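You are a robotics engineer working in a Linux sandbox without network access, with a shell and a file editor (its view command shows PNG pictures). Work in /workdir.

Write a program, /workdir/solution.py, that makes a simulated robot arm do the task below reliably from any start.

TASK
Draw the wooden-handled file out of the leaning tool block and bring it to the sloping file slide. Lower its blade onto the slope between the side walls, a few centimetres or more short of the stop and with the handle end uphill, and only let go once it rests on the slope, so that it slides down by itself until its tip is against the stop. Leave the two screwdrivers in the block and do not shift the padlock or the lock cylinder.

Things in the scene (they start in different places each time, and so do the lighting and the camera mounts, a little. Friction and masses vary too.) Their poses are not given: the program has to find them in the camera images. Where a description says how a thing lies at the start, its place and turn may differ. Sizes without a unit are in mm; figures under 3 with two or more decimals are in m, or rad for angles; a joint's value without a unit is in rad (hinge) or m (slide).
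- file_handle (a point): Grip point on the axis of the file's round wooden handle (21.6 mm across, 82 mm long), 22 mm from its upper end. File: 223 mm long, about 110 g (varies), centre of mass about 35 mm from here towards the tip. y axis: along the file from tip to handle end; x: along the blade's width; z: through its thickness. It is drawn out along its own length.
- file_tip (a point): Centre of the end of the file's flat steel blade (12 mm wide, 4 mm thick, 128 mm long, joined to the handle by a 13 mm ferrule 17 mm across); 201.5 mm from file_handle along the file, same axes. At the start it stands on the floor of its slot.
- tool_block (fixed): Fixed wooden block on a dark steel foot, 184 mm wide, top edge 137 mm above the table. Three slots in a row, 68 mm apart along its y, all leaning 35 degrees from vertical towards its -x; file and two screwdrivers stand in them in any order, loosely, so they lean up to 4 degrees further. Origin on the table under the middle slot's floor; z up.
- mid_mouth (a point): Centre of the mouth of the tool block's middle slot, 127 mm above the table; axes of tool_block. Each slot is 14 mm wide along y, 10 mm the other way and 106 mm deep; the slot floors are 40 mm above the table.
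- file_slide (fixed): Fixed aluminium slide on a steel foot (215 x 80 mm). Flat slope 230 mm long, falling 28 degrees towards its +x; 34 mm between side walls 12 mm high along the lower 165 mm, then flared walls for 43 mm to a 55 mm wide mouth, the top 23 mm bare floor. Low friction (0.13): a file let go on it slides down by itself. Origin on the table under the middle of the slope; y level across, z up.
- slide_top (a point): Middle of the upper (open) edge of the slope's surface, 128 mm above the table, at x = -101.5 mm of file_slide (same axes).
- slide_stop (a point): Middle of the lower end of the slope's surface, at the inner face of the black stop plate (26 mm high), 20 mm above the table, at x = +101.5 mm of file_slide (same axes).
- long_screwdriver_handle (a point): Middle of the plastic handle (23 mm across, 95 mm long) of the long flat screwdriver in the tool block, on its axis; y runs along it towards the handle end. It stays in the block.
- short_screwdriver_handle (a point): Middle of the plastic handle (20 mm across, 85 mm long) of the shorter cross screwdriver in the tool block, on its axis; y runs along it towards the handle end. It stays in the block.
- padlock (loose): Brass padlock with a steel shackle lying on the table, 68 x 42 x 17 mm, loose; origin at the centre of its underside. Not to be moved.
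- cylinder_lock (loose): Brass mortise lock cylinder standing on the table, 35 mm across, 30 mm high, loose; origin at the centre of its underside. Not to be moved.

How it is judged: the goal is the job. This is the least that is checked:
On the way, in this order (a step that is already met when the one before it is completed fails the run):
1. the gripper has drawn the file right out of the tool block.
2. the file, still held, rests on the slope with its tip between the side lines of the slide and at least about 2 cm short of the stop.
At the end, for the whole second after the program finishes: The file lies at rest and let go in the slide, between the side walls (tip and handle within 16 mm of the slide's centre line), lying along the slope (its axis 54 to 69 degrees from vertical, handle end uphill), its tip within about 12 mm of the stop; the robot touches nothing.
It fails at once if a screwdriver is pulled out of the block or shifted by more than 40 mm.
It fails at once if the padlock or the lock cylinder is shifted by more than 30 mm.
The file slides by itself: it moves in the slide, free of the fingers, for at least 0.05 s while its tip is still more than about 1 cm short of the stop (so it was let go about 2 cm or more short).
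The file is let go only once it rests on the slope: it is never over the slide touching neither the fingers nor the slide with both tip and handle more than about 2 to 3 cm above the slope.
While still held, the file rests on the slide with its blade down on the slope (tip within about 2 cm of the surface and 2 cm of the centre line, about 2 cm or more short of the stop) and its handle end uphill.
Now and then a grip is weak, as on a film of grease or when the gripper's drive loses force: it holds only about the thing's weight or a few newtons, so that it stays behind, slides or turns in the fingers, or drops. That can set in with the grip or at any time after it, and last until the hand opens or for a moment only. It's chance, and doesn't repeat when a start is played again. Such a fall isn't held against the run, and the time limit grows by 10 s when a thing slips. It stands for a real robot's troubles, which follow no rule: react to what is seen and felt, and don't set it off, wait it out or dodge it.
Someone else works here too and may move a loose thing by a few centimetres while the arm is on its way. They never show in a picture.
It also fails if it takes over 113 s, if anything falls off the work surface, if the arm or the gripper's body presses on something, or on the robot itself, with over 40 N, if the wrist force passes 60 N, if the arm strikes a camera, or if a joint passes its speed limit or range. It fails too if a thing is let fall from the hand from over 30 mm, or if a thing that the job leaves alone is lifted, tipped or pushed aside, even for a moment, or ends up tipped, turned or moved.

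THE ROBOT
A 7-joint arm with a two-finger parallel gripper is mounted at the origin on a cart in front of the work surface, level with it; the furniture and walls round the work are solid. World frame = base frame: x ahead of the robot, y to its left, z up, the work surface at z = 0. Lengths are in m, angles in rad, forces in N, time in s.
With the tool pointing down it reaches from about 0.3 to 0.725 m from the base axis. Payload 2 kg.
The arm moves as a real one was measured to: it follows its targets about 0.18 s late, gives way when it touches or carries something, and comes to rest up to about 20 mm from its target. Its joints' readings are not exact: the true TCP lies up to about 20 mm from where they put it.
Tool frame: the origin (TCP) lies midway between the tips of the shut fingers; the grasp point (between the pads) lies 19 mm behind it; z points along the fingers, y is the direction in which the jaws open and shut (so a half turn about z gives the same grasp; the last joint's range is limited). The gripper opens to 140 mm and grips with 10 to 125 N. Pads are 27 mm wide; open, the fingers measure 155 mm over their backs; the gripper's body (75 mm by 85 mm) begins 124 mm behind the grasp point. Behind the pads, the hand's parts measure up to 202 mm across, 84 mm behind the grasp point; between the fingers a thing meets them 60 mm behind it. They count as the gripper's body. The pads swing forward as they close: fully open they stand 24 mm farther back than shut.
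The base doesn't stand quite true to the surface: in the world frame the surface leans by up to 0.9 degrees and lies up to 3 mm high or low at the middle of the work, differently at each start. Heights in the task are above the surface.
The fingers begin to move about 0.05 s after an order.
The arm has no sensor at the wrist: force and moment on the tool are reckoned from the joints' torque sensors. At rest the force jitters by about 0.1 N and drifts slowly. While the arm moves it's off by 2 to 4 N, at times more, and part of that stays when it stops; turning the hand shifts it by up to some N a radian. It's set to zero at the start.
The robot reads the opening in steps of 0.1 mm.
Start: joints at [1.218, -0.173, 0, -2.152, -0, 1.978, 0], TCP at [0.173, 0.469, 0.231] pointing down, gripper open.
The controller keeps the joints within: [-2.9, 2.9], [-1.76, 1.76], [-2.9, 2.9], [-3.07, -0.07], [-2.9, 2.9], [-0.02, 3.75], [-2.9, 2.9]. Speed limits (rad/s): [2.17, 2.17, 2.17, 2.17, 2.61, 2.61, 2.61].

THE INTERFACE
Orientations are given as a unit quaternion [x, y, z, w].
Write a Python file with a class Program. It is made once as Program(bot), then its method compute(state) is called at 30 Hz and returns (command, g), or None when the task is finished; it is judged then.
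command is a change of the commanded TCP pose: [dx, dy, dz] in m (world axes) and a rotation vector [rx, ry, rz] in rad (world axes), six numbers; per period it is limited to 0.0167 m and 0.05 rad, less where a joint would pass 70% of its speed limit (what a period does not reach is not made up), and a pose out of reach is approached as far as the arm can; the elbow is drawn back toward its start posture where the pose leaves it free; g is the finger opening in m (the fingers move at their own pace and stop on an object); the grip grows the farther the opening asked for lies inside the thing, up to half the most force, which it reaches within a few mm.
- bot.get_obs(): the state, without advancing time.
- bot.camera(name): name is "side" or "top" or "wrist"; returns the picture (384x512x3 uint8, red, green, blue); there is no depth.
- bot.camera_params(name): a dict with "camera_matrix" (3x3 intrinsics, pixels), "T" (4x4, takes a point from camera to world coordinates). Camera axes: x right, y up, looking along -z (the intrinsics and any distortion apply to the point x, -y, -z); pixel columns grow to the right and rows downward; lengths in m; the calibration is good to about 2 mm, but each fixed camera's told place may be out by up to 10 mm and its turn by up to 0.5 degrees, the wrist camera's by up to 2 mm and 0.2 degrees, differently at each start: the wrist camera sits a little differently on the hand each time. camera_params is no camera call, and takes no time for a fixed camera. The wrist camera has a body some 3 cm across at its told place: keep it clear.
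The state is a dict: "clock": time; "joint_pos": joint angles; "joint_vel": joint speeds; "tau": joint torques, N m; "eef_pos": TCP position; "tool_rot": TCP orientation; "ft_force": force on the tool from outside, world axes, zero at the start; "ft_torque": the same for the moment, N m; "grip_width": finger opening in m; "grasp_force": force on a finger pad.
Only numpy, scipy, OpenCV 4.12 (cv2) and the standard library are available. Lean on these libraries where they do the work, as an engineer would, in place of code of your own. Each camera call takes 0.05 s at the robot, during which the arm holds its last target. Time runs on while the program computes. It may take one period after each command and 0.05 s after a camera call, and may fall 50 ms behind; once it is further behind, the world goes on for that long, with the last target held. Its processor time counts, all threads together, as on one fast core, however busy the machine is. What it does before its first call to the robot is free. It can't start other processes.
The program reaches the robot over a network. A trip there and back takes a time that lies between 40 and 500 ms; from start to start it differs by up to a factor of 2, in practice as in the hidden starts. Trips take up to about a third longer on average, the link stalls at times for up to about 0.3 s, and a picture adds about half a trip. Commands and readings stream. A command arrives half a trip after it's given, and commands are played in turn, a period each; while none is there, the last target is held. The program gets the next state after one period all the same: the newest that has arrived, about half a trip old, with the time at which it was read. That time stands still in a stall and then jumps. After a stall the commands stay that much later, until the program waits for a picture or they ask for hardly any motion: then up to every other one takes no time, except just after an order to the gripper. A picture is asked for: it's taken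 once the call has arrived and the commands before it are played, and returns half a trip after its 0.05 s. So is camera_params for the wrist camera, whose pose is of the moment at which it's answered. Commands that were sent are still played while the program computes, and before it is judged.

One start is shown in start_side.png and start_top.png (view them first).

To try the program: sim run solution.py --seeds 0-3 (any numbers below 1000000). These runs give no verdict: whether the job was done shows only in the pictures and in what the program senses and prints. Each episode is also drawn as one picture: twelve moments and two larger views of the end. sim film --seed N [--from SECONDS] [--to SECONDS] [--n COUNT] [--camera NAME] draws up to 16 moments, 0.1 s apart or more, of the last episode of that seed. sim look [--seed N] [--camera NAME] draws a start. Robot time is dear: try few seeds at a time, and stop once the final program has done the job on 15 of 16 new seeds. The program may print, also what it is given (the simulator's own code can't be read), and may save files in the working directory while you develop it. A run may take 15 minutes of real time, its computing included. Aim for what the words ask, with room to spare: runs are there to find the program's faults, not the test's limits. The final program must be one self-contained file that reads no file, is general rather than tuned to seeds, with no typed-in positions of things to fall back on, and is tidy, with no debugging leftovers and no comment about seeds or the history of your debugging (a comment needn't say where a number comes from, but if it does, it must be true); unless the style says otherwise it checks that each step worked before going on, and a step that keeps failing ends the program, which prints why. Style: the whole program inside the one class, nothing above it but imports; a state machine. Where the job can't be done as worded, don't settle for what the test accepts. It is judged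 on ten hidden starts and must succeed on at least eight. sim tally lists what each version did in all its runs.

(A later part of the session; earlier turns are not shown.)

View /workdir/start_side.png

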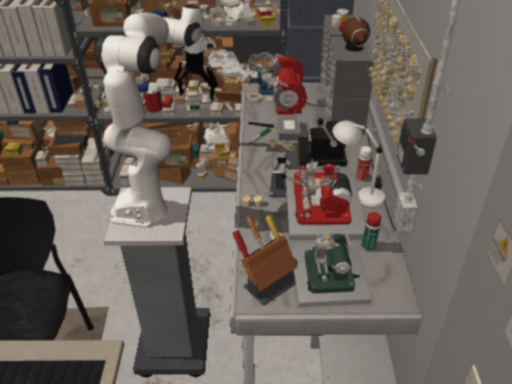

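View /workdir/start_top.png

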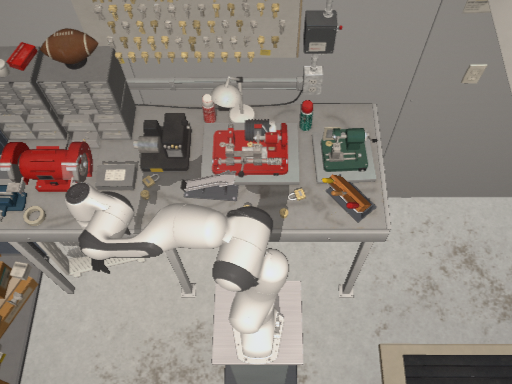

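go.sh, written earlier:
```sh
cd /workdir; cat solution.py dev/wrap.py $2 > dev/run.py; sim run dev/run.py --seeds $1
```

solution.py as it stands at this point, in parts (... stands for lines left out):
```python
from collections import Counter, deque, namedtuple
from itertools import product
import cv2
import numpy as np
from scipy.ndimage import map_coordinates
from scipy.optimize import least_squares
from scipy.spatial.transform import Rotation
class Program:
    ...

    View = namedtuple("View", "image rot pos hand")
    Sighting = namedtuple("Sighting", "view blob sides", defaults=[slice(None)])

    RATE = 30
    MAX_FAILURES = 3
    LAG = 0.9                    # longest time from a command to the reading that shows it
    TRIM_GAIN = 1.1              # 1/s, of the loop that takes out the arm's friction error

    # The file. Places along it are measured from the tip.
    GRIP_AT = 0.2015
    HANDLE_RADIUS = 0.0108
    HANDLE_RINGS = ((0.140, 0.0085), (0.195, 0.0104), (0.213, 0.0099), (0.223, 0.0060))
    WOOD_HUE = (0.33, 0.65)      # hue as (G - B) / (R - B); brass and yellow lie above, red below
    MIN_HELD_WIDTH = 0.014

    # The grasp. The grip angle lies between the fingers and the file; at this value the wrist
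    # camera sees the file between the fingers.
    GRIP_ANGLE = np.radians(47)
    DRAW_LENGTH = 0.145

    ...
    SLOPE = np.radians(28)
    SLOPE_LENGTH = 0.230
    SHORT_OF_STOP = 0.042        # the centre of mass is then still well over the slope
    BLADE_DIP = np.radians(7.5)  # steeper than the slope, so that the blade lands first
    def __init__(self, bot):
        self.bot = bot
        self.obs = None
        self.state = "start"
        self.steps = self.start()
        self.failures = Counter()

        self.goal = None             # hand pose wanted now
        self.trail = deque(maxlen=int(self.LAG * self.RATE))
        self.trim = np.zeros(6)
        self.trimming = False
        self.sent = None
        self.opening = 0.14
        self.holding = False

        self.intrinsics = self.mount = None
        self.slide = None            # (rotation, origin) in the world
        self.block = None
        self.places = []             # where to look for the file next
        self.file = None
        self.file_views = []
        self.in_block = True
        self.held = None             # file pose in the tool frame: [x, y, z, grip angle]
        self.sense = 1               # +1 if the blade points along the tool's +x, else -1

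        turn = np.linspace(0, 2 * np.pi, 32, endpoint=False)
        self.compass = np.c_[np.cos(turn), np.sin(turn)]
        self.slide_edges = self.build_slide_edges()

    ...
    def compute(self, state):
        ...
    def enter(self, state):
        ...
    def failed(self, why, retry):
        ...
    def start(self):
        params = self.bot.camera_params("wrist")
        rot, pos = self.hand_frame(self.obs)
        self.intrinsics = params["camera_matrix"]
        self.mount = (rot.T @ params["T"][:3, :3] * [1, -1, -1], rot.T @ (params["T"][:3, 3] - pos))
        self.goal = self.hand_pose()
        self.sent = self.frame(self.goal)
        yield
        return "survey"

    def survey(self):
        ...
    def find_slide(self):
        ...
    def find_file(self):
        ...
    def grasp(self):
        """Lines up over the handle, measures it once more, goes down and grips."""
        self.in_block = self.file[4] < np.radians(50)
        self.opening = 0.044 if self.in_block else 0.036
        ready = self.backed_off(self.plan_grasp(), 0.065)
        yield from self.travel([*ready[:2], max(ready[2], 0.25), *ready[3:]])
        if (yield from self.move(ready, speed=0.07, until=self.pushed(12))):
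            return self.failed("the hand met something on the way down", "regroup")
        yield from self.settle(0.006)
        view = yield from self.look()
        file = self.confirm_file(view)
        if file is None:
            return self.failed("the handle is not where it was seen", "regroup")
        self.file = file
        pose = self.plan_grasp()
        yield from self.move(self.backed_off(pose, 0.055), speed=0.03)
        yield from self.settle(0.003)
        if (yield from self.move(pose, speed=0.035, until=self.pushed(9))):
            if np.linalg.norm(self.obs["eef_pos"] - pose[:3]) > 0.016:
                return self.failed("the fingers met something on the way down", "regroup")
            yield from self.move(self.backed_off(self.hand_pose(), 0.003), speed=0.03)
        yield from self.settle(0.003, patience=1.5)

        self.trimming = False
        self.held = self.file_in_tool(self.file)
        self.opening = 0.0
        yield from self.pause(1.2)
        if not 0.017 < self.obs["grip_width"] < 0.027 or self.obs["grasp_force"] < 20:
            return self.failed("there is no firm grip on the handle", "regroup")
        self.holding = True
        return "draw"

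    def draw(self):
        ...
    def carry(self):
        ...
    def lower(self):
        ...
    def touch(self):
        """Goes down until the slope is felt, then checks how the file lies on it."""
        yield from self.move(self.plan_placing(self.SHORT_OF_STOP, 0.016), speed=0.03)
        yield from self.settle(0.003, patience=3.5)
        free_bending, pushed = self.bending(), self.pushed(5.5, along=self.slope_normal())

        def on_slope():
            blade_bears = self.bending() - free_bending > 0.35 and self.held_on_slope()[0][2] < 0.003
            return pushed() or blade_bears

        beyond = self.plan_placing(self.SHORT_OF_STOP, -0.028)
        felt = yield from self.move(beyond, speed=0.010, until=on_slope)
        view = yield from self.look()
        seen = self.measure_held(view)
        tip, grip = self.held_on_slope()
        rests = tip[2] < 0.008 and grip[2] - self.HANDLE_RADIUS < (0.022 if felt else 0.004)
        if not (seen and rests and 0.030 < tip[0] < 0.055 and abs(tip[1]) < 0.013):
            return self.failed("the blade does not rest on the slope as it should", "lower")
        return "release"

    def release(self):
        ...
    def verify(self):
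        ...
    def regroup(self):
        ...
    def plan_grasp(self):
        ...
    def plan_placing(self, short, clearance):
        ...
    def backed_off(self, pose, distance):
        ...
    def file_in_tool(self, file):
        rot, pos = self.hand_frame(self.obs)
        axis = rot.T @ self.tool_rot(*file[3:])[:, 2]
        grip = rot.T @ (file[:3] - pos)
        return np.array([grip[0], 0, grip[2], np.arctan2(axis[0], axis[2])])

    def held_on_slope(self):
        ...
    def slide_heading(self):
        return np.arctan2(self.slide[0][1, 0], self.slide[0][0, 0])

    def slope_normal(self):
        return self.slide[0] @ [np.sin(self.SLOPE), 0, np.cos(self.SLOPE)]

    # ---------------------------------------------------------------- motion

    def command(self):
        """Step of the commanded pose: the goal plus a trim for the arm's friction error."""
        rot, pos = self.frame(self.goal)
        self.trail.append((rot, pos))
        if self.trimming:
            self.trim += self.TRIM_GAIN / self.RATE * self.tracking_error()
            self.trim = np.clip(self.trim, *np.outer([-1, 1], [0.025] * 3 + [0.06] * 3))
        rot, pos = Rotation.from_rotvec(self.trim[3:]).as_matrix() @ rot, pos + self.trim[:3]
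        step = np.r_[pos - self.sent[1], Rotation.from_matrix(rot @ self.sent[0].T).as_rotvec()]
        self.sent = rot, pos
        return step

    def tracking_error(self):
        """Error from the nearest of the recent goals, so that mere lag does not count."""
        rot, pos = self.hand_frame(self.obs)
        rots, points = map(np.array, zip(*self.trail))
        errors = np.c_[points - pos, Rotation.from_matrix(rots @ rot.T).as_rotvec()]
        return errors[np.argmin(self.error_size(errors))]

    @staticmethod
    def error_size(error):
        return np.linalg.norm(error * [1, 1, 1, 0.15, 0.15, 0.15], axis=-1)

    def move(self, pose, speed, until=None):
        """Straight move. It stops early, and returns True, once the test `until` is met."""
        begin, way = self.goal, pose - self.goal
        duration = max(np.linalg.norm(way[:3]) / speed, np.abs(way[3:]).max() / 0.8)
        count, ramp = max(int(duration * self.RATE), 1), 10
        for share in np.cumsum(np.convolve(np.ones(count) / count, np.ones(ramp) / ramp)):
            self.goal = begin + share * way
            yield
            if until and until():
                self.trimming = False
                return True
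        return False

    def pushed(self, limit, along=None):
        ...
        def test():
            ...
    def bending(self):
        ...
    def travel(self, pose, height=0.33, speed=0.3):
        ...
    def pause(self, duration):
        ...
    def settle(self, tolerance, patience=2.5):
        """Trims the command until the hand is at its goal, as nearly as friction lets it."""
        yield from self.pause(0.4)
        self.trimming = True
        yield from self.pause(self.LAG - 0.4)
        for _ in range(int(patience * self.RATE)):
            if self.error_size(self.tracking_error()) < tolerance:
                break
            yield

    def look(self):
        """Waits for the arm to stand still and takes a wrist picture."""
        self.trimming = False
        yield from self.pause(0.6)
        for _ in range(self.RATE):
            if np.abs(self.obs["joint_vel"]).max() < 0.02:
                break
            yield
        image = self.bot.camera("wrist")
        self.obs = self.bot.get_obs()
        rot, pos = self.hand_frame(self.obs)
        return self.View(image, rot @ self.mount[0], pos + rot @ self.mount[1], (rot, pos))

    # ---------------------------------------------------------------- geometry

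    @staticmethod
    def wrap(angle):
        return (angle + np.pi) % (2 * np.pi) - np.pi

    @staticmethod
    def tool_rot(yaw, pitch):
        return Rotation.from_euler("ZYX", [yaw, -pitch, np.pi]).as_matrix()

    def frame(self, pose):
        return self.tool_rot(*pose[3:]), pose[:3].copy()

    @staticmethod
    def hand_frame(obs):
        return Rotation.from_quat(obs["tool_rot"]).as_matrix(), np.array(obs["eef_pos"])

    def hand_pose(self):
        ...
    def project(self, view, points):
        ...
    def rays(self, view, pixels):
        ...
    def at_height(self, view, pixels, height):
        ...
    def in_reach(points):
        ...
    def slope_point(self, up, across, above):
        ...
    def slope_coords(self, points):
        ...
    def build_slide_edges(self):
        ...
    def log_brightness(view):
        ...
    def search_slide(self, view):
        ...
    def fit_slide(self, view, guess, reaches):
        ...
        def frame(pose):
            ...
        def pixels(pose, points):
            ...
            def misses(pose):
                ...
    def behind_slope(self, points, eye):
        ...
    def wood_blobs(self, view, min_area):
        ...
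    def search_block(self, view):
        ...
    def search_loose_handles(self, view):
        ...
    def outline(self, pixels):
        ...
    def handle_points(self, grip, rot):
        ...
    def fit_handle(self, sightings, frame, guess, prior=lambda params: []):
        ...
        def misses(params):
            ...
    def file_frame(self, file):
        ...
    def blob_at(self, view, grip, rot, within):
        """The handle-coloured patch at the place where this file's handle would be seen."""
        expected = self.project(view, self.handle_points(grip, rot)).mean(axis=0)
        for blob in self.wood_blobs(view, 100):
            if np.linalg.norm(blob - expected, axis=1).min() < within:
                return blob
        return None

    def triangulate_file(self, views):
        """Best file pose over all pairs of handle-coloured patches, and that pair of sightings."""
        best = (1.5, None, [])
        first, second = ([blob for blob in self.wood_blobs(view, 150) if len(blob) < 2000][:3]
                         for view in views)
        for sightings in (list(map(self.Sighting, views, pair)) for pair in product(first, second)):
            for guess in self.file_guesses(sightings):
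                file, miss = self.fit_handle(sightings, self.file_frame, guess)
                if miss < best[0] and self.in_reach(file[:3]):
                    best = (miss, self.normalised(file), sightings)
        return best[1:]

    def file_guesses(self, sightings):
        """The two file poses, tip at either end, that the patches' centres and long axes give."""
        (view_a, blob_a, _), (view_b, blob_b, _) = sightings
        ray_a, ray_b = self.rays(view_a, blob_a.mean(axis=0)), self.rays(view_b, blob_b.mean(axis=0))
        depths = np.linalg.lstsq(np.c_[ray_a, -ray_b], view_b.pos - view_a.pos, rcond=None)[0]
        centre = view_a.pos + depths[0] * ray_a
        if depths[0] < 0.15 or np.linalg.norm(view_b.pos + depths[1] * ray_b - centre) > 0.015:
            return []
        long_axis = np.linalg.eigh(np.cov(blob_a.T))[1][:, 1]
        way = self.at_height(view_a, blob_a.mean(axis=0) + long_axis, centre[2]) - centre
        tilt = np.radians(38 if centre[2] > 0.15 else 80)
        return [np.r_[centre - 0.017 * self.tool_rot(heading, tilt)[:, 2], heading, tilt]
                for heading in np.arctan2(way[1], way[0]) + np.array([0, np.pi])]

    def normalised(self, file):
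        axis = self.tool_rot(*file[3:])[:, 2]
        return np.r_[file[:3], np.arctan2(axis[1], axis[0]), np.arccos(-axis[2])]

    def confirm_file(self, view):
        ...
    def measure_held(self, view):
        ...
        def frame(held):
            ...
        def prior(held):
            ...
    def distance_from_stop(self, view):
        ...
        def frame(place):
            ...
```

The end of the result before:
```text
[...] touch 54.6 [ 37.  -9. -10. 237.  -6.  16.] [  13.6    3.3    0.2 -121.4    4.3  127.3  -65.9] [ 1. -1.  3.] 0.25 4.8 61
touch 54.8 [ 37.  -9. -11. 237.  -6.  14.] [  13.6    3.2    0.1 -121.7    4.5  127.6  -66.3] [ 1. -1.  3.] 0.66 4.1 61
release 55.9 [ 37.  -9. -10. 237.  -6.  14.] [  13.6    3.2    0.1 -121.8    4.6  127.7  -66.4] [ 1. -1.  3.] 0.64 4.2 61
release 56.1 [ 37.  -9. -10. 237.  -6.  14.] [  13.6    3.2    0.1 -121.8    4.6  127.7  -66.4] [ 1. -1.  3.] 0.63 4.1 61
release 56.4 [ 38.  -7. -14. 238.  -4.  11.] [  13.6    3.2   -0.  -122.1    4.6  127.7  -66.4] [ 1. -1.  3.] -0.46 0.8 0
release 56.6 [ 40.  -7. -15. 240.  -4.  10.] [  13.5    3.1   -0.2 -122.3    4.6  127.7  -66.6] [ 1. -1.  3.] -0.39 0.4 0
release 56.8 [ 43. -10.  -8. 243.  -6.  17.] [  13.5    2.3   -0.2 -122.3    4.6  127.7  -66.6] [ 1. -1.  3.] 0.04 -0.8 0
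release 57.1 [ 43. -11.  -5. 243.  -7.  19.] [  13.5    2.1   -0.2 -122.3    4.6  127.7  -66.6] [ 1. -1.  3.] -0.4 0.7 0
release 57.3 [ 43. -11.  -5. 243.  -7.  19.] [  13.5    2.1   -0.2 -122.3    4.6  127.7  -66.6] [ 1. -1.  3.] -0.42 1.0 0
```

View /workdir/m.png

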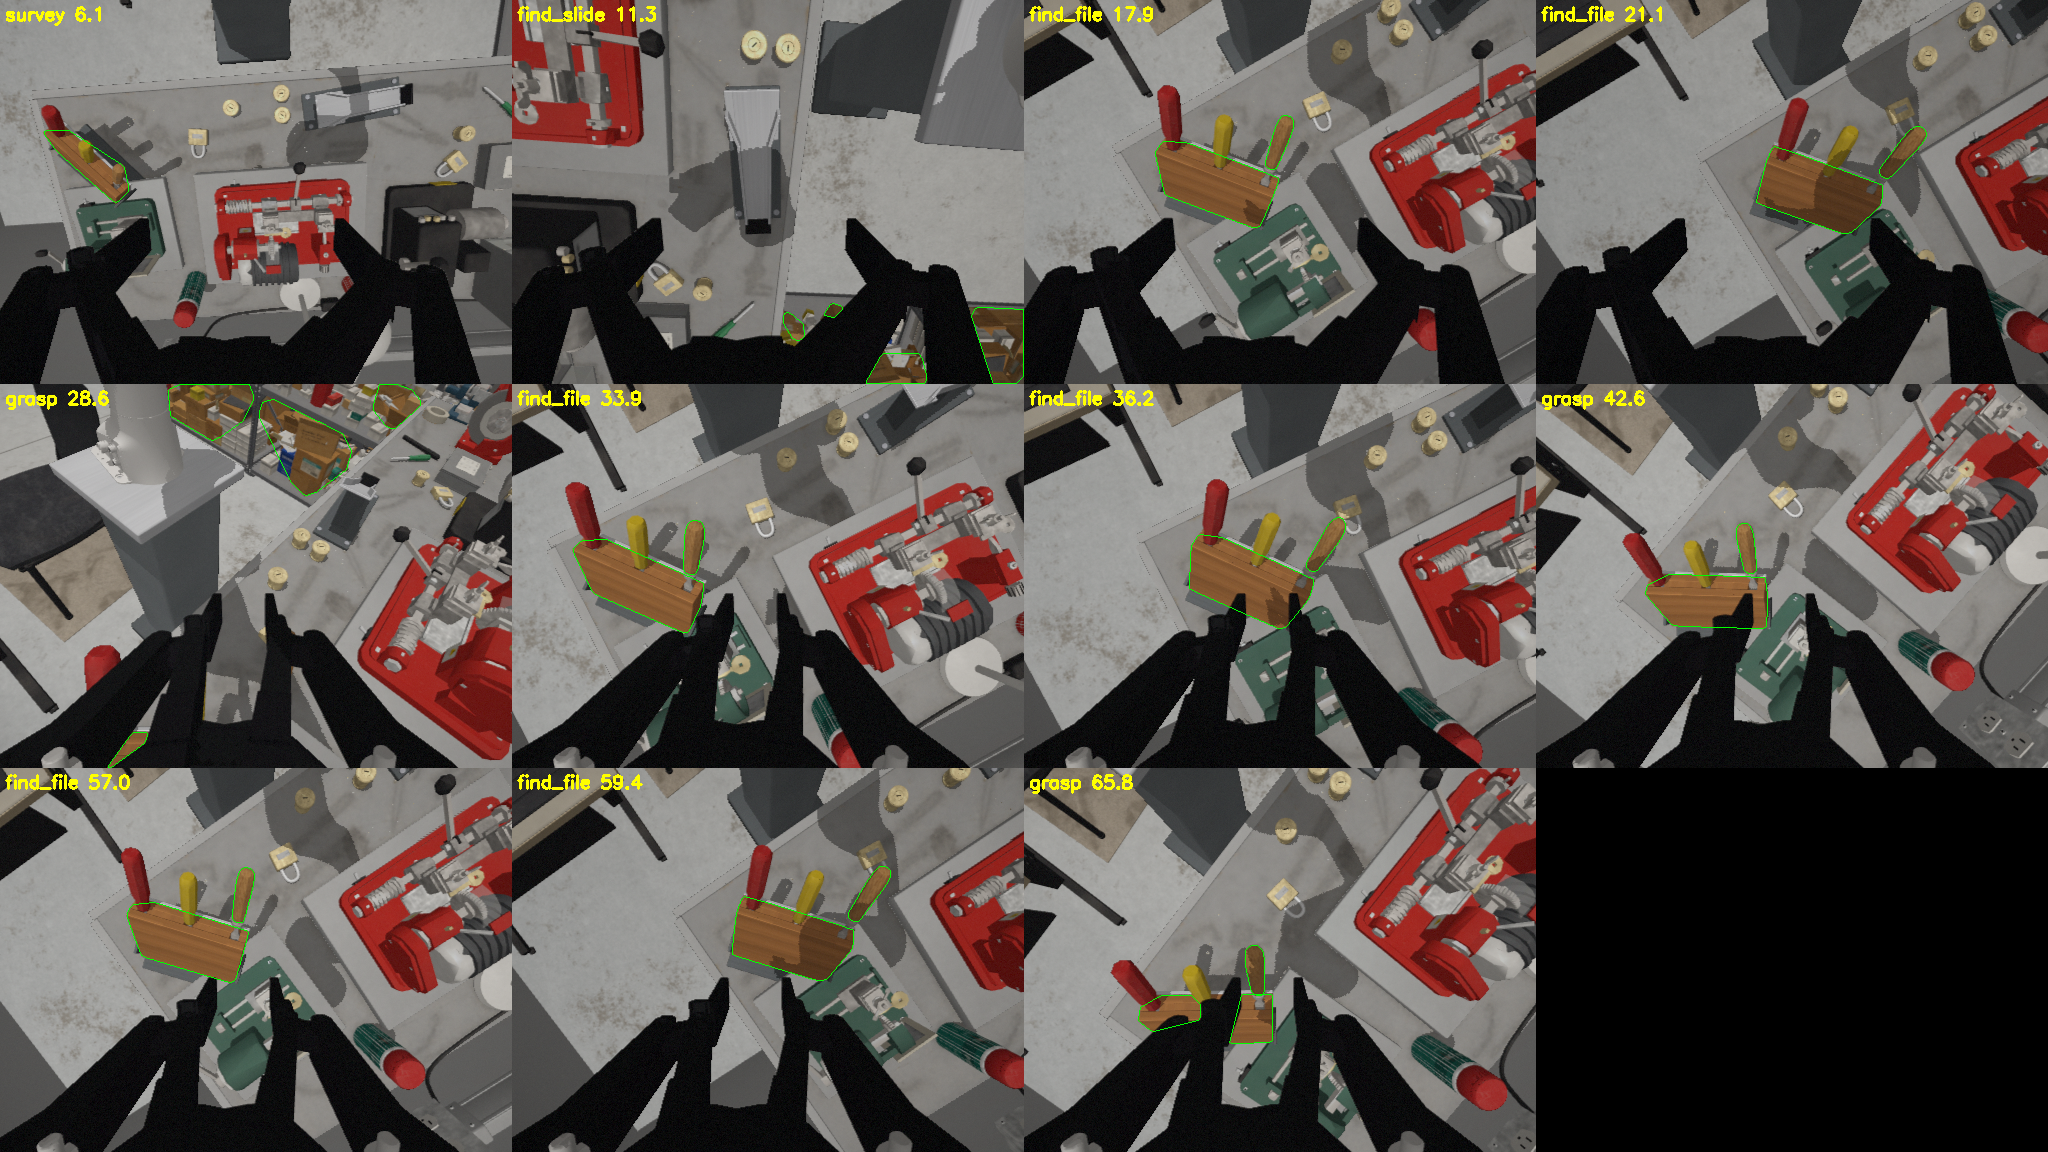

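```bash
cd /workdir; cat > dev/fr.py <<'E'
from dev.show import *
DH=[(0,.333,0),(0,0,-1),(0,.316,1),(.0825,0,1),(-.0825,.384,-1),(0,0,1),(.088,0,1)]
def jac(q,tcp):
    r=np.eye(3);p=np.zeros(3);c=[]
    for (a,d,al),t in zip(DH,q):
        p=p+a*r[:,0];r=r@R.from_euler('XZ',[al*np.pi/2,t]).as_matrix();p=p+d*r[:,2];c.append(np.r_[np.cross(r[:,2],tcp-p),r[:,2]])
    return np.array(c).T,r.T@(tcp-p)
for n in (7,8,9,11,12,13,14):
  d,P=load(n);L=d['L'];Q=np.array([l[1]['joint_pos'] for l in L]);sg=np.zeros(7);A=[];B=[];ex=Q[0].copy()
  for i,(s,st,g,tr,o) in enumerate(L):
    m=np.abs(Q[i]-ex)>.002;sg[m]=np.sign(Q[i]-ex)[m];ex[m]=Q[i][m]
    if i<40 or i%2 or s in('draw','release') or (s=='touch' and st['eef_pos'][2]<.15): continue
    if np.abs(L[i-28][2]-L[i-8][2]).max()>.009: continue
    _,_,g,tr,_=L[i-18];r,p=P.hand_frame(st)
    e=np.r_[g[:3]+tr[:3]-p,R.from_matrix(R.from_rotvec(tr[3:]).as_matrix()@P.tool_rot(*g[3:])@r.T).as_rotvec()]
    J,off=jac(Q[i],p);W=np.array([1,1,1,.3,.3,.3])
    A.append(W[:,None]*np.c_[J*sg,J]);B.append(W*e)
  A=np.vstack(A);B=np.concatenate(B);x=np.linalg.solve(A.T@A+np.diag([.01]*7+[1]*7),A.T@B)
  print(n,off,np.degrees(x[:7]).round(2),np.degrees(x[7:]).round(2),B.std().round(4),(B-A@x).std().round(4))
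E
python3 -m dev.fr
```

```text
7 [ 0.     -0.      0.3509] [0.07 0.   0.06 0.22 0.18 0.86 0.49] [ 0.16 -0.35 -0.04 -0.08 -0.12 -0.15  0.64] 0.0042 0.0026
8 [ 0.     -0.      0.3509] [-0.09  0.14  0.02  0.28  0.43  0.74  0.49] [-0.07 -0.4   0.21 -0.05 -0.23 -0.25  0.13] 0.0042 0.0026
9 [ 0.     -0.      0.3509] [0.   0.13 0.07 0.25 0.22 0.84 0.6 ] [ 0.3  -0.27 -0.28  0.04 -0.03 -0.08  0.38] 0.0045 0.0025
11 [ 0.     -0.      0.3509] [-0.02 -0.01  0.14  0.15  0.54  0.73  0.95] [-0.14 -0.29  0.04 -0.04  0.1   0.03  0.04] 0.0046 0.0021
12 [ 0.     -0.      0.3509] [-0.02  0.2   0.15  0.22  0.25  0.89  0.85] [-0.01 -0.38 -0.02 -0.03  0.02 -0.09  0.31] 0.0043 0.0022
13 [ 0.     -0.      0.3509] [0.02 0.08 0.14 0.21 0.36 0.66 0.6 ] [ 0.06 -0.52 -0.01 -0.19  0.28 -0.11  0.48] 0.0048 0.0032
14 [ 0.     -0.      0.3509] [-0.13  0.1  -0.03  0.23  0.38  0.36  0.45] [-0.07 -0.24  0.09  0.11 -0.07 -0.    0.33] 0.0041 0.0029
```

```bash
cd /workdir; python3 - <<'E'
s=open('solution.py').read()
def rep(a,b,n=1):
    global s
    assert s.count(a)>=1,a
    s=s.replace(a,b)
def cut(a,b,new):
    global s
    i=s.index(a);j=s.index(b,i);s=s[:i]+new+s[j:]
rep('''friction error

''','''friction error
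    # The arm's links (offset, length, twist in quarter turns), and how far each joint's target
    # must lead it before friction lets it move.
    LINKS = ((0, 0.333, 0), (0, 0, -1), (0, 0.316, 1), (0.0825, 0, 1), (-0.0825, 0.384, -1),
             (0, 0, 1), (0.088, 0, 1))
    DEAD_BAND = np.radians([0.1, 0.12, 0.1, 0.22, 0.35, 0.7, 0.55])

''')
rep("        self.sent = None\n","        self.lead = np.zeros(7)\n        self.wanted = self.sent = None\n")
rep('''        self.goal = self.hand_pose()
        self.sent = self.frame(self.goal)
''','''        self.restart_tracking()
''')
cut("    def command(self):","    def tracking_error",'''    def restart_tracking(self):
        """Takes the hand's present pose for its commanded one."""
        self.goal = self.hand_pose()
        self.trim, self.lead = np.zeros(6), np.zeros(7)
        self.wanted = self.sent = self.hand_frame(self.obs)

    def command(self):
        """Step of the commanded pose: the goal, a trim for what error remains, and a lead that
        carries each joint through its dead band when it reverses."""
        self.trail.append(self.frame(self.goal))
        if self.trimming:
            limit = np.repeat([0.02, 0.05], 3)
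            self.trim = np.clip(self.trim + self.TRIM_GAIN / self.RATE * self.tracking_error(), -limit, limit)
        wanted = self.shifted(self.trail[-1], self.trim)
        jacobian = self.jacobian()
        turns = np.linalg.lstsq(jacobian, self.difference(wanted, self.wanted), rcond=None)[0]
        self.lead = np.clip(self.lead + 6 * turns, -self.DEAD_BAND, self.DEAD_BAND)
        step = self.difference(self.shifted(wanted, jacobian @ self.lead), self.sent)
        step /= max(1, np.linalg.norm(step[:3]) / 0.013, np.linalg.norm(step[3:]) / 0.035)
        self.wanted, self.sent = wanted, self.shifted(self.sent, step)
        return step

    def jacobian(self):
        rot, pos, columns = np.eye(3), np.zeros(3), []
        for (offset, length, twist), angle in zip(self.LINKS, self.obs["joint_pos"]):
            pos = pos + offset * rot[:, 0]
            rot = rot @ Rotation.from_euler("XZ", [twist * np.pi / 2, angle]).as_matrix()
            pos = pos + length * rot[:, 2]
            columns.append(np.r_[np.cross(rot[:, 2], self.obs["eef_pos"] - pos), rot[:, 2]])
        return np.transpose(columns)

''')
rep('''        rot, pos = self.hand_frame(self.obs)
        rots, points = map(np.array, zip(*self.trail))
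        errors = np.c_[points - pos, Rotation.from_matrix(rots @ rot.T).as_rotvec()]
''','''        errors = self.difference(map(np.array, zip(*self.trail)), self.hand_frame(self.obs))
''')
rep('''    @staticmethod
    def hand_frame''','''    @staticmethod
    def shifted(frame, step):
        return Rotation.from_rotvec(step[3:]).as_matrix() @ frame[0], frame[1] + step[:3]

    @staticmethod
    def difference(frame, other):
        rot, pos = frame
        return np.concatenate([pos - other[1], Rotation.from_matrix(rot @ other[0].T).as_rotvec()], axis=-1)

    @staticmethod
    def hand_frame''')
rep('''as nearly as friction lets it."""''','''as nearly as friction lets it.
        Returns whether it came within twice the tolerance."""''')
rep('''< tolerance:
                break
            yield
''','''< tolerance:
                break
            yield
        return self.error_size(self.tracking_error()) < 2 * tolerance
''')
rep('''        self.obs = self.bot.get_obs()
        rot, pos = self.hand_frame(self.obs)
''','''        self.obs = self.bot.get_obs()
        rot, pos = self.hand_frame(self.obs)
        if not self.holding and self.error_size(self.difference(self.sent, (rot, pos))) > 0.03:
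            self.restart_tracking()     # the arm has not followed: a limit has swallowed commands
''')
rep('''        yield from self.settle(0.003)
        if (yield from self.move(pose''','''        if not (yield from self.settle(0.003)):
            return self.failed("the hand does not line up with the handle", "regroup")
        if (yield from self.move(pose''')
rep('''        yield from self.settle(0.003, patience=3.5)
''','''        if not (yield from self.settle(0.003, patience=3.5)):
            return self.failed("the hand does not line up with the slide", "lower")
''')
rep("tip[2] < 0.008","tip[2] < 0.006");rep("abs(tip[1]) < 0.013","abs(tip[1]) < 0.014")
cut("    def triangulate_file","    def file_guesses",'''    def triangulate_file(self, views):
        """Best file pose over all pairs of wood-coloured patches, and that pair of sightings.
        The handle looks much the same either way round, so the blade must tell which it is."""
        found = []
        first, second = ([blob for blob in self.wood_blobs(view, 150) if len(blob) < 2000][:3]
                         for view in views)
        for sightings in (list(map(self.Sighting, views, pair)) for pair in product(first, second)):
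            for guess in self.file_guesses(sightings):
                file, miss = self.fit_handle(sightings, self.file_frame, guess)
                file = self.normalised(file)
                tip_height = file[2] - self.GRIP_AT * np.cos(file[4])
                if miss < 1.5 and self.in_reach(file[:3]) and file[4] < 1.9 and tip_height > -0.04:
                    blade = np.mean([self.blade_contrast(view, file) for view in views])
                    found.append((miss - 4 * blade, file, sightings))
        return min(found, key=lambda item: item[0])[1:] if found else (None, [])

    def blade_contrast(self, view, file):
        """How much a strip stands out from both its sides where this file's blade would be."""
        grip, rot = self.file_frame(file)
        along, across = np.meshgrid(self.GRIP_AT - np.linspace(0.06, 0.125, 14), np.arange(-8, 9) * 0.002)
        pixels = self.project(view, grip + along[..., None] * rot[:, 2] + across[..., None] * rot[:, 1])
        shade = map_coordinates(self.log_brightness(view), pixels.T[::-1], order=1, mode="nearest")
        left, right = (np.median(shade[:, 5:-5] - side, axis=0) for side in (shade[:, :-10], shade[:, 10:]))
        return np.maximum(np.minimum(left, right), -np.maximum(left, right)).max()

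''')
open('solution.py','w').write(s)
E
cat > dev/drop.py <<'E'

_W = Program
class Program(_W):
    """development only: drops the file once, at a random moment of the carry"""
    def compute(s, st):
        o = super().compute(st)
        if not hasattr(s,'t0'):
            import os; s.t0=None; s.dt=DELAY[int.from_bytes(os.urandom(2),'big')%len(DELAY)]
        if s.state==WHERE and s.t0 is None: s.t0=st['clock']+s.dt; print('  DROP at',s.t0,s.dt)
        if o is not None and s.t0 is not None and s.t0<st['clock']<s.t0+0.4: return o[0],0.024
        return o
    def blade_contrast(s,v,f):
        o=super().blade_contrast(v,f); s.ev.append(('b',round(float(o),2),int(np.degrees(f[3])))); return o
WHERE,DELAY='carry',[2.2,2.6,3.0,3.4]
E
cat > dev/tr.py <<'E'
from dev.show import *
for n in sys.argv[1:]:
  d,P=load(n);V=[x for x in d['V'] if x[0]=='touch']
  if not V: continue
  k=V[-1][3];P.slide=k['slide'];P.held=k['held'];P.sense=k['sense'];o=[]
  for s,st,g,tr,_ in d['L'][::10]:
    if s in('lower','touch'):
      P.obs=st;t=P.held_on_slope()[0]*1e3
      if t[2]<60:o.append(f'{t[1]:.0f}/{t[2]:.0f}')
  print(n,' '.join(o))
E
bash dev/go.sh 10-13 dev/drop.py
```

```text
seed 10: stopped at 113.01 s: out of time (113.01 s, 0.57 s of it while the program computed)
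  peaks (forces smoothed over 0.04 s; joint_speed as a share of its limit): {'wrist_N': 32.32, 'joint_speed': 0.7}
  printed:
    0.3 -> survey w 0.1399 gf 0.0
    6.1 -> find_slide w 0.1399 gf 0.0
      slide [0.4358 0.1929 0.0109] [95.1  0.4 -0.7] 0.98 moved [-3. 11.  6.]
    11.2 -> find_file w 0.1399 gf 0.0
       tri (array([ 0.5057, -0.2605,  0.1934]), array([-54.2,  39.2])) miss [0.61, ('b', 0.02, -54), ('b', 0.01, -54), 3.46]
    19.7 -> grasp w 0.1399 gf 0.0
       conf (array([ 0.5044, -0.261 ,  0.1966]), array([-52.9,  39.9])) miss [0.72]
    'grasp' failed: the hand does not line up with the handle. Going to 'regroup'.
    33.1 -> regroup w 0.044 gf 0.0
    34.9 -> find_file w 0.044 gf 0.0
       tri (array([ 0.5043, -0.262 ,  0.1935]), array([-54.1,  39.1])) miss [0.64, ('b', 0.03, -54), ('b', 0.0, -54), 0.56]
    41.6 -> grasp w 0.044 gf 0.0
       conf (array([ 0.5047, -0.263 ,  0.195 ]), array([-53.8,  37.5])) miss [0.52]
    54.1 -> draw w 0.0188 gf 60.8
    57.3 -> carry w 0.0188 gf 60.9
      DROP at 60.3167 3.0
    'carry' failed: the file slipped out of the fingers. Going to 'regroup'.
    61.4 -> regroup w 0.0099 gf 0.0
    63.2 -> survey w 0.044 gf 0.0
    67.2 -> find_file w 0.1399 gf 0.0
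       tri (array([0.3397, 0.1403, 0.0039]), array([-33.5,  79.1])) miss [0.49, ('b', 0.28, -33), ('b', 0.2, -33), 0.59, ('b', 0.0, 146), ('b', 0.0, 146)]
    73.8 -> grasp w 0.1399 gf 0.0
       conf (array([0.335 , 0.1451, 0.0093]), array([-34.6,  91.6])) miss [1.27]
    'grasp' failed: there is no firm grip on the handle. Going to 'regroup'.
    90.3 -> regroup w 0.0208 gf 16.2
    92.0 -> find_file w 0.036 gf 3.8
       tri None miss []
    'find_file' failed: the file is not in sight. Going to 'survey'.
    99.5 -> survey w 0.036 gf 0.0
    103.7 -> find_file w 0.1399 gf 0.0
       tri None miss []
    110.2 -> find_file w 0.1399 gf 0.0
    /workdir/data/runs/017_79252.pkl
seed 11: ran (106.81 s, 0.53 s of it while the program computed)
  peaks (forces smoothed over 0.04 s; joint_speed as a share of its limit): {'wrist_N': 58.47, 'joint_speed': 0.61}
  printed:
    0.3 -> survey w 0.1399 gf 0.0
    6.1 -> find_slide w 0.1399 gf 0.0
      slide [0.4493 0.2027 0.0058] [76.3  0.9 -1.1] 0.92 moved [-8.  9.  7.]
    10.8 -> find_file w 0.1399 gf 0.0
       tri (array([ 0.3564, -0.3181,  0.196 ]), array([-57.1,  38.7])) miss [0.41, ('b', 0.01, -57), ('b', 0.01, -57), 0.38]
    19.4 -> grasp w 0.1399 gf 0.0
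       conf (array([ 0.3569, -0.3189,  0.1973]), array([-56.8,  37.5])) miss [0.41]
    28.9 -> draw w 0.0184 gf 60.8
    32.1 -> carry w 0.0184 gf 60.9
      DROP at 35.0917 3.0
    'carry' failed: the file slipped out of the fingers. Going to 'regroup'.
    36.1 -> regroup w 0.012 gf 0.0
    37.9 -> survey w 0.044 gf 0.0
    41.8 -> find_file w 0.1399 gf 0.0
       tri (array([ 0.333 , -0.1409, -0.0124]), array([-65.9,  93.1])) miss [0.51, ('b', 0.12, -65), ('b', 0.12, -65), 0.51]
    47.9 -> grasp w 0.1399 gf 0.0
       conf (array([ 0.337 , -0.1383, -0.0099]), array([-69.7,  95.2])) miss [1.0]
    62.3 -> draw w 0.0179 gf 84.5
    'draw' failed: the file is stuck. Going to 'regroup'.
    65.6 -> regroup w 0.0177 gf 63.4
    67.4 -> find_file w 0.036 gf 1.0
       tri None miss []
    'find_file' failed: the file is not in sight. Going to 'survey'.
    74.8 -> survey w 0.036 gf 0.0
    78.5 -> find_file w 0.1399 gf 0.0
       tri None miss []
    'find_file' failed: the file is not in sight. Going to 'survey'.
    84.3 -> survey w 0.1399 gf 0.0
    88.3 -> find_file w 0.1399 gf 0.0
       tri None miss []
    96.5 -> find_file w 0.1399 gf 0.0
       tri None miss []
    Giving up, 'find_file' keeps failing: the file is not in sight.
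    105.2 -> give_up w 0.1399 gf 0.0
    /workdir/data/runs/016_79252.pkl
seed 12: stopped at 74.58 s: the arm or the gripper's body pressed on something with over 40 N (gripper body on file_slide_c5) (74.58 s, 0.48 s of it while the program computed)
  peaks (forces smoothed over 0.04 s; joint_speed as a share of its limit): {'wrist_N': 25.7, 'joint_speed': 0.58}
  printed:
    0.2 -> survey w 0.1399 gf 0.0
    5.8 -> find_slide w 0.1399 gf 0.0
      slide [0.4583 0.2302 0.0103] [76.7  0.7 -1.9] 0.98 moved [-4.  9.  8.]
    10.2 -> find_file w 0.1399 gf 0.0
       tri (array([ 0.4406, -0.2096,  0.1992]), array([-61.7,  39.7])) miss [0.48, ('b', 0.02, -61), ('b', 0.01, -61), 3.29]
    18.0 -> grasp w 0.1399 gf 0.0
       conf (array([ 0.4417, -0.2095,  0.1996]), array([-63.3,  38.9])) miss [0.55]
    27.5 -> draw w 0.0186 gf 60.4
    30.7 -> carry w 0.0186 gf 60.6
      DROP at 33.2583 2.6
    'carry' failed: the file slipped out of the fingers. Going to 'regroup'.
    34.3 -> regroup w 0.0079 gf 0.0
    36.1 -> survey w 0.044 gf 0.0
    39.3 -> find_file w 0.1399 gf 0.0
       tri None miss [0.55, 0.54]
    45.2 -> find_file w 0.1399 gf 0.0
       tri None miss [0.85, 0.9]
    'find_file' failed: the file is not in sight. Going to 'survey'.
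    51.6 -> survey w 0.1399 gf 0.0
    55.1 -> find_file w 0.1399 gf 0.0
       tri (array([0.3647, 0.125 , 0.0114]), array([-40.6,  86.6])) miss [0.2, ('b', 0.01, -40), ('b', 0.0, -40), 0.35, ('b', -0.0, 139), ('b', -0.0, 139)]
    62.6 -> grasp w 0.1399 gf 0.0
       conf (array([0.3623, 0.1295, 0.0178]), array([-39. ,  87.3])) miss [0.42]
    'grasp' failed: the fingers met something on the way down. Going to 'regroup'.
    74.2 -> regroup w 0.036 gf 0.0
seed 13: ran (95.92 s, 0.53 s of it while the program computed)
  peaks (forces smoothed over 0.04 s; joint_speed as a share of its limit): {'wrist_N': 3.62, 'joint_speed': 0.62}
  printed:
    0.3 -> survey w 0.1399 gf 0.0
    6.1 -> find_slide w 0.1399 gf 0.0
      slide [0.5601 0.2471 0.0118] [78.1  0.8 -0.7] 0.94 moved [-5.  7.  7.]
    10.8 -> find_file w 0.1399 gf 0.0
       tri (array([ 0.3879, -0.3165,  0.2006]), array([-57.5,  37.3])) miss [0.52, ('b', 0.03, -57), ('b', 0.03, -57), 1.22]
    19.4 -> grasp w 0.1399 gf 0.0
       conf (array([ 0.3884, -0.3174,  0.2022]), array([-57.3,  36. ])) miss [0.42]
    32.5 -> draw w 0.0182 gf 61.1
    35.7 -> carry w 0.0182 gf 61.1
      DROP at 37.8583 2.2
    'carry' failed: the file slipped out of the fingers. Going to 'regroup'.
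    38.9 -> regroup w 0.012 gf 0.0
    40.7 -> survey w 0.044 gf 0.0
    44.0 -> find_file w 0.1399 gf 0.0
       tri None miss []
    'find_file' failed: the file is not in sight. Going to 'survey'.
    50.4 -> survey w 0.1399 gf 0.0
    54.4 -> find_file w 0.1399 gf 0.0
       tri None miss []
    62.7 -> find_file w 0.1399 gf 0.0
       tri None miss []
    'find_file' failed: the file is not in sight. Going to 'survey'.
    72.5 -> survey w 0.1399 gf 0.0
    76.5 -> find_file w 0.1399 gf 0.0
       tri None miss []
    84.8 -> find_file w 0.1399 gf 0.0
       tri None miss []
    Giving up, 'find_file' keeps failing: the file is not in sight.
    94.3 -> give_up w 0.1399 gf 0.0
    /workdir/data/runs/015_79252.pkl
seed 10 drawn, picture: /workdir/pics/film_21_10.png
seed 11 drawn, picture: /workdir/pics/film_21_11.png
seed 12 drawn, picture: /workdir/pics/film_21_12.png
seed 13 drawn, picture: /workdir/pics/film_21_13.png
4 run
```

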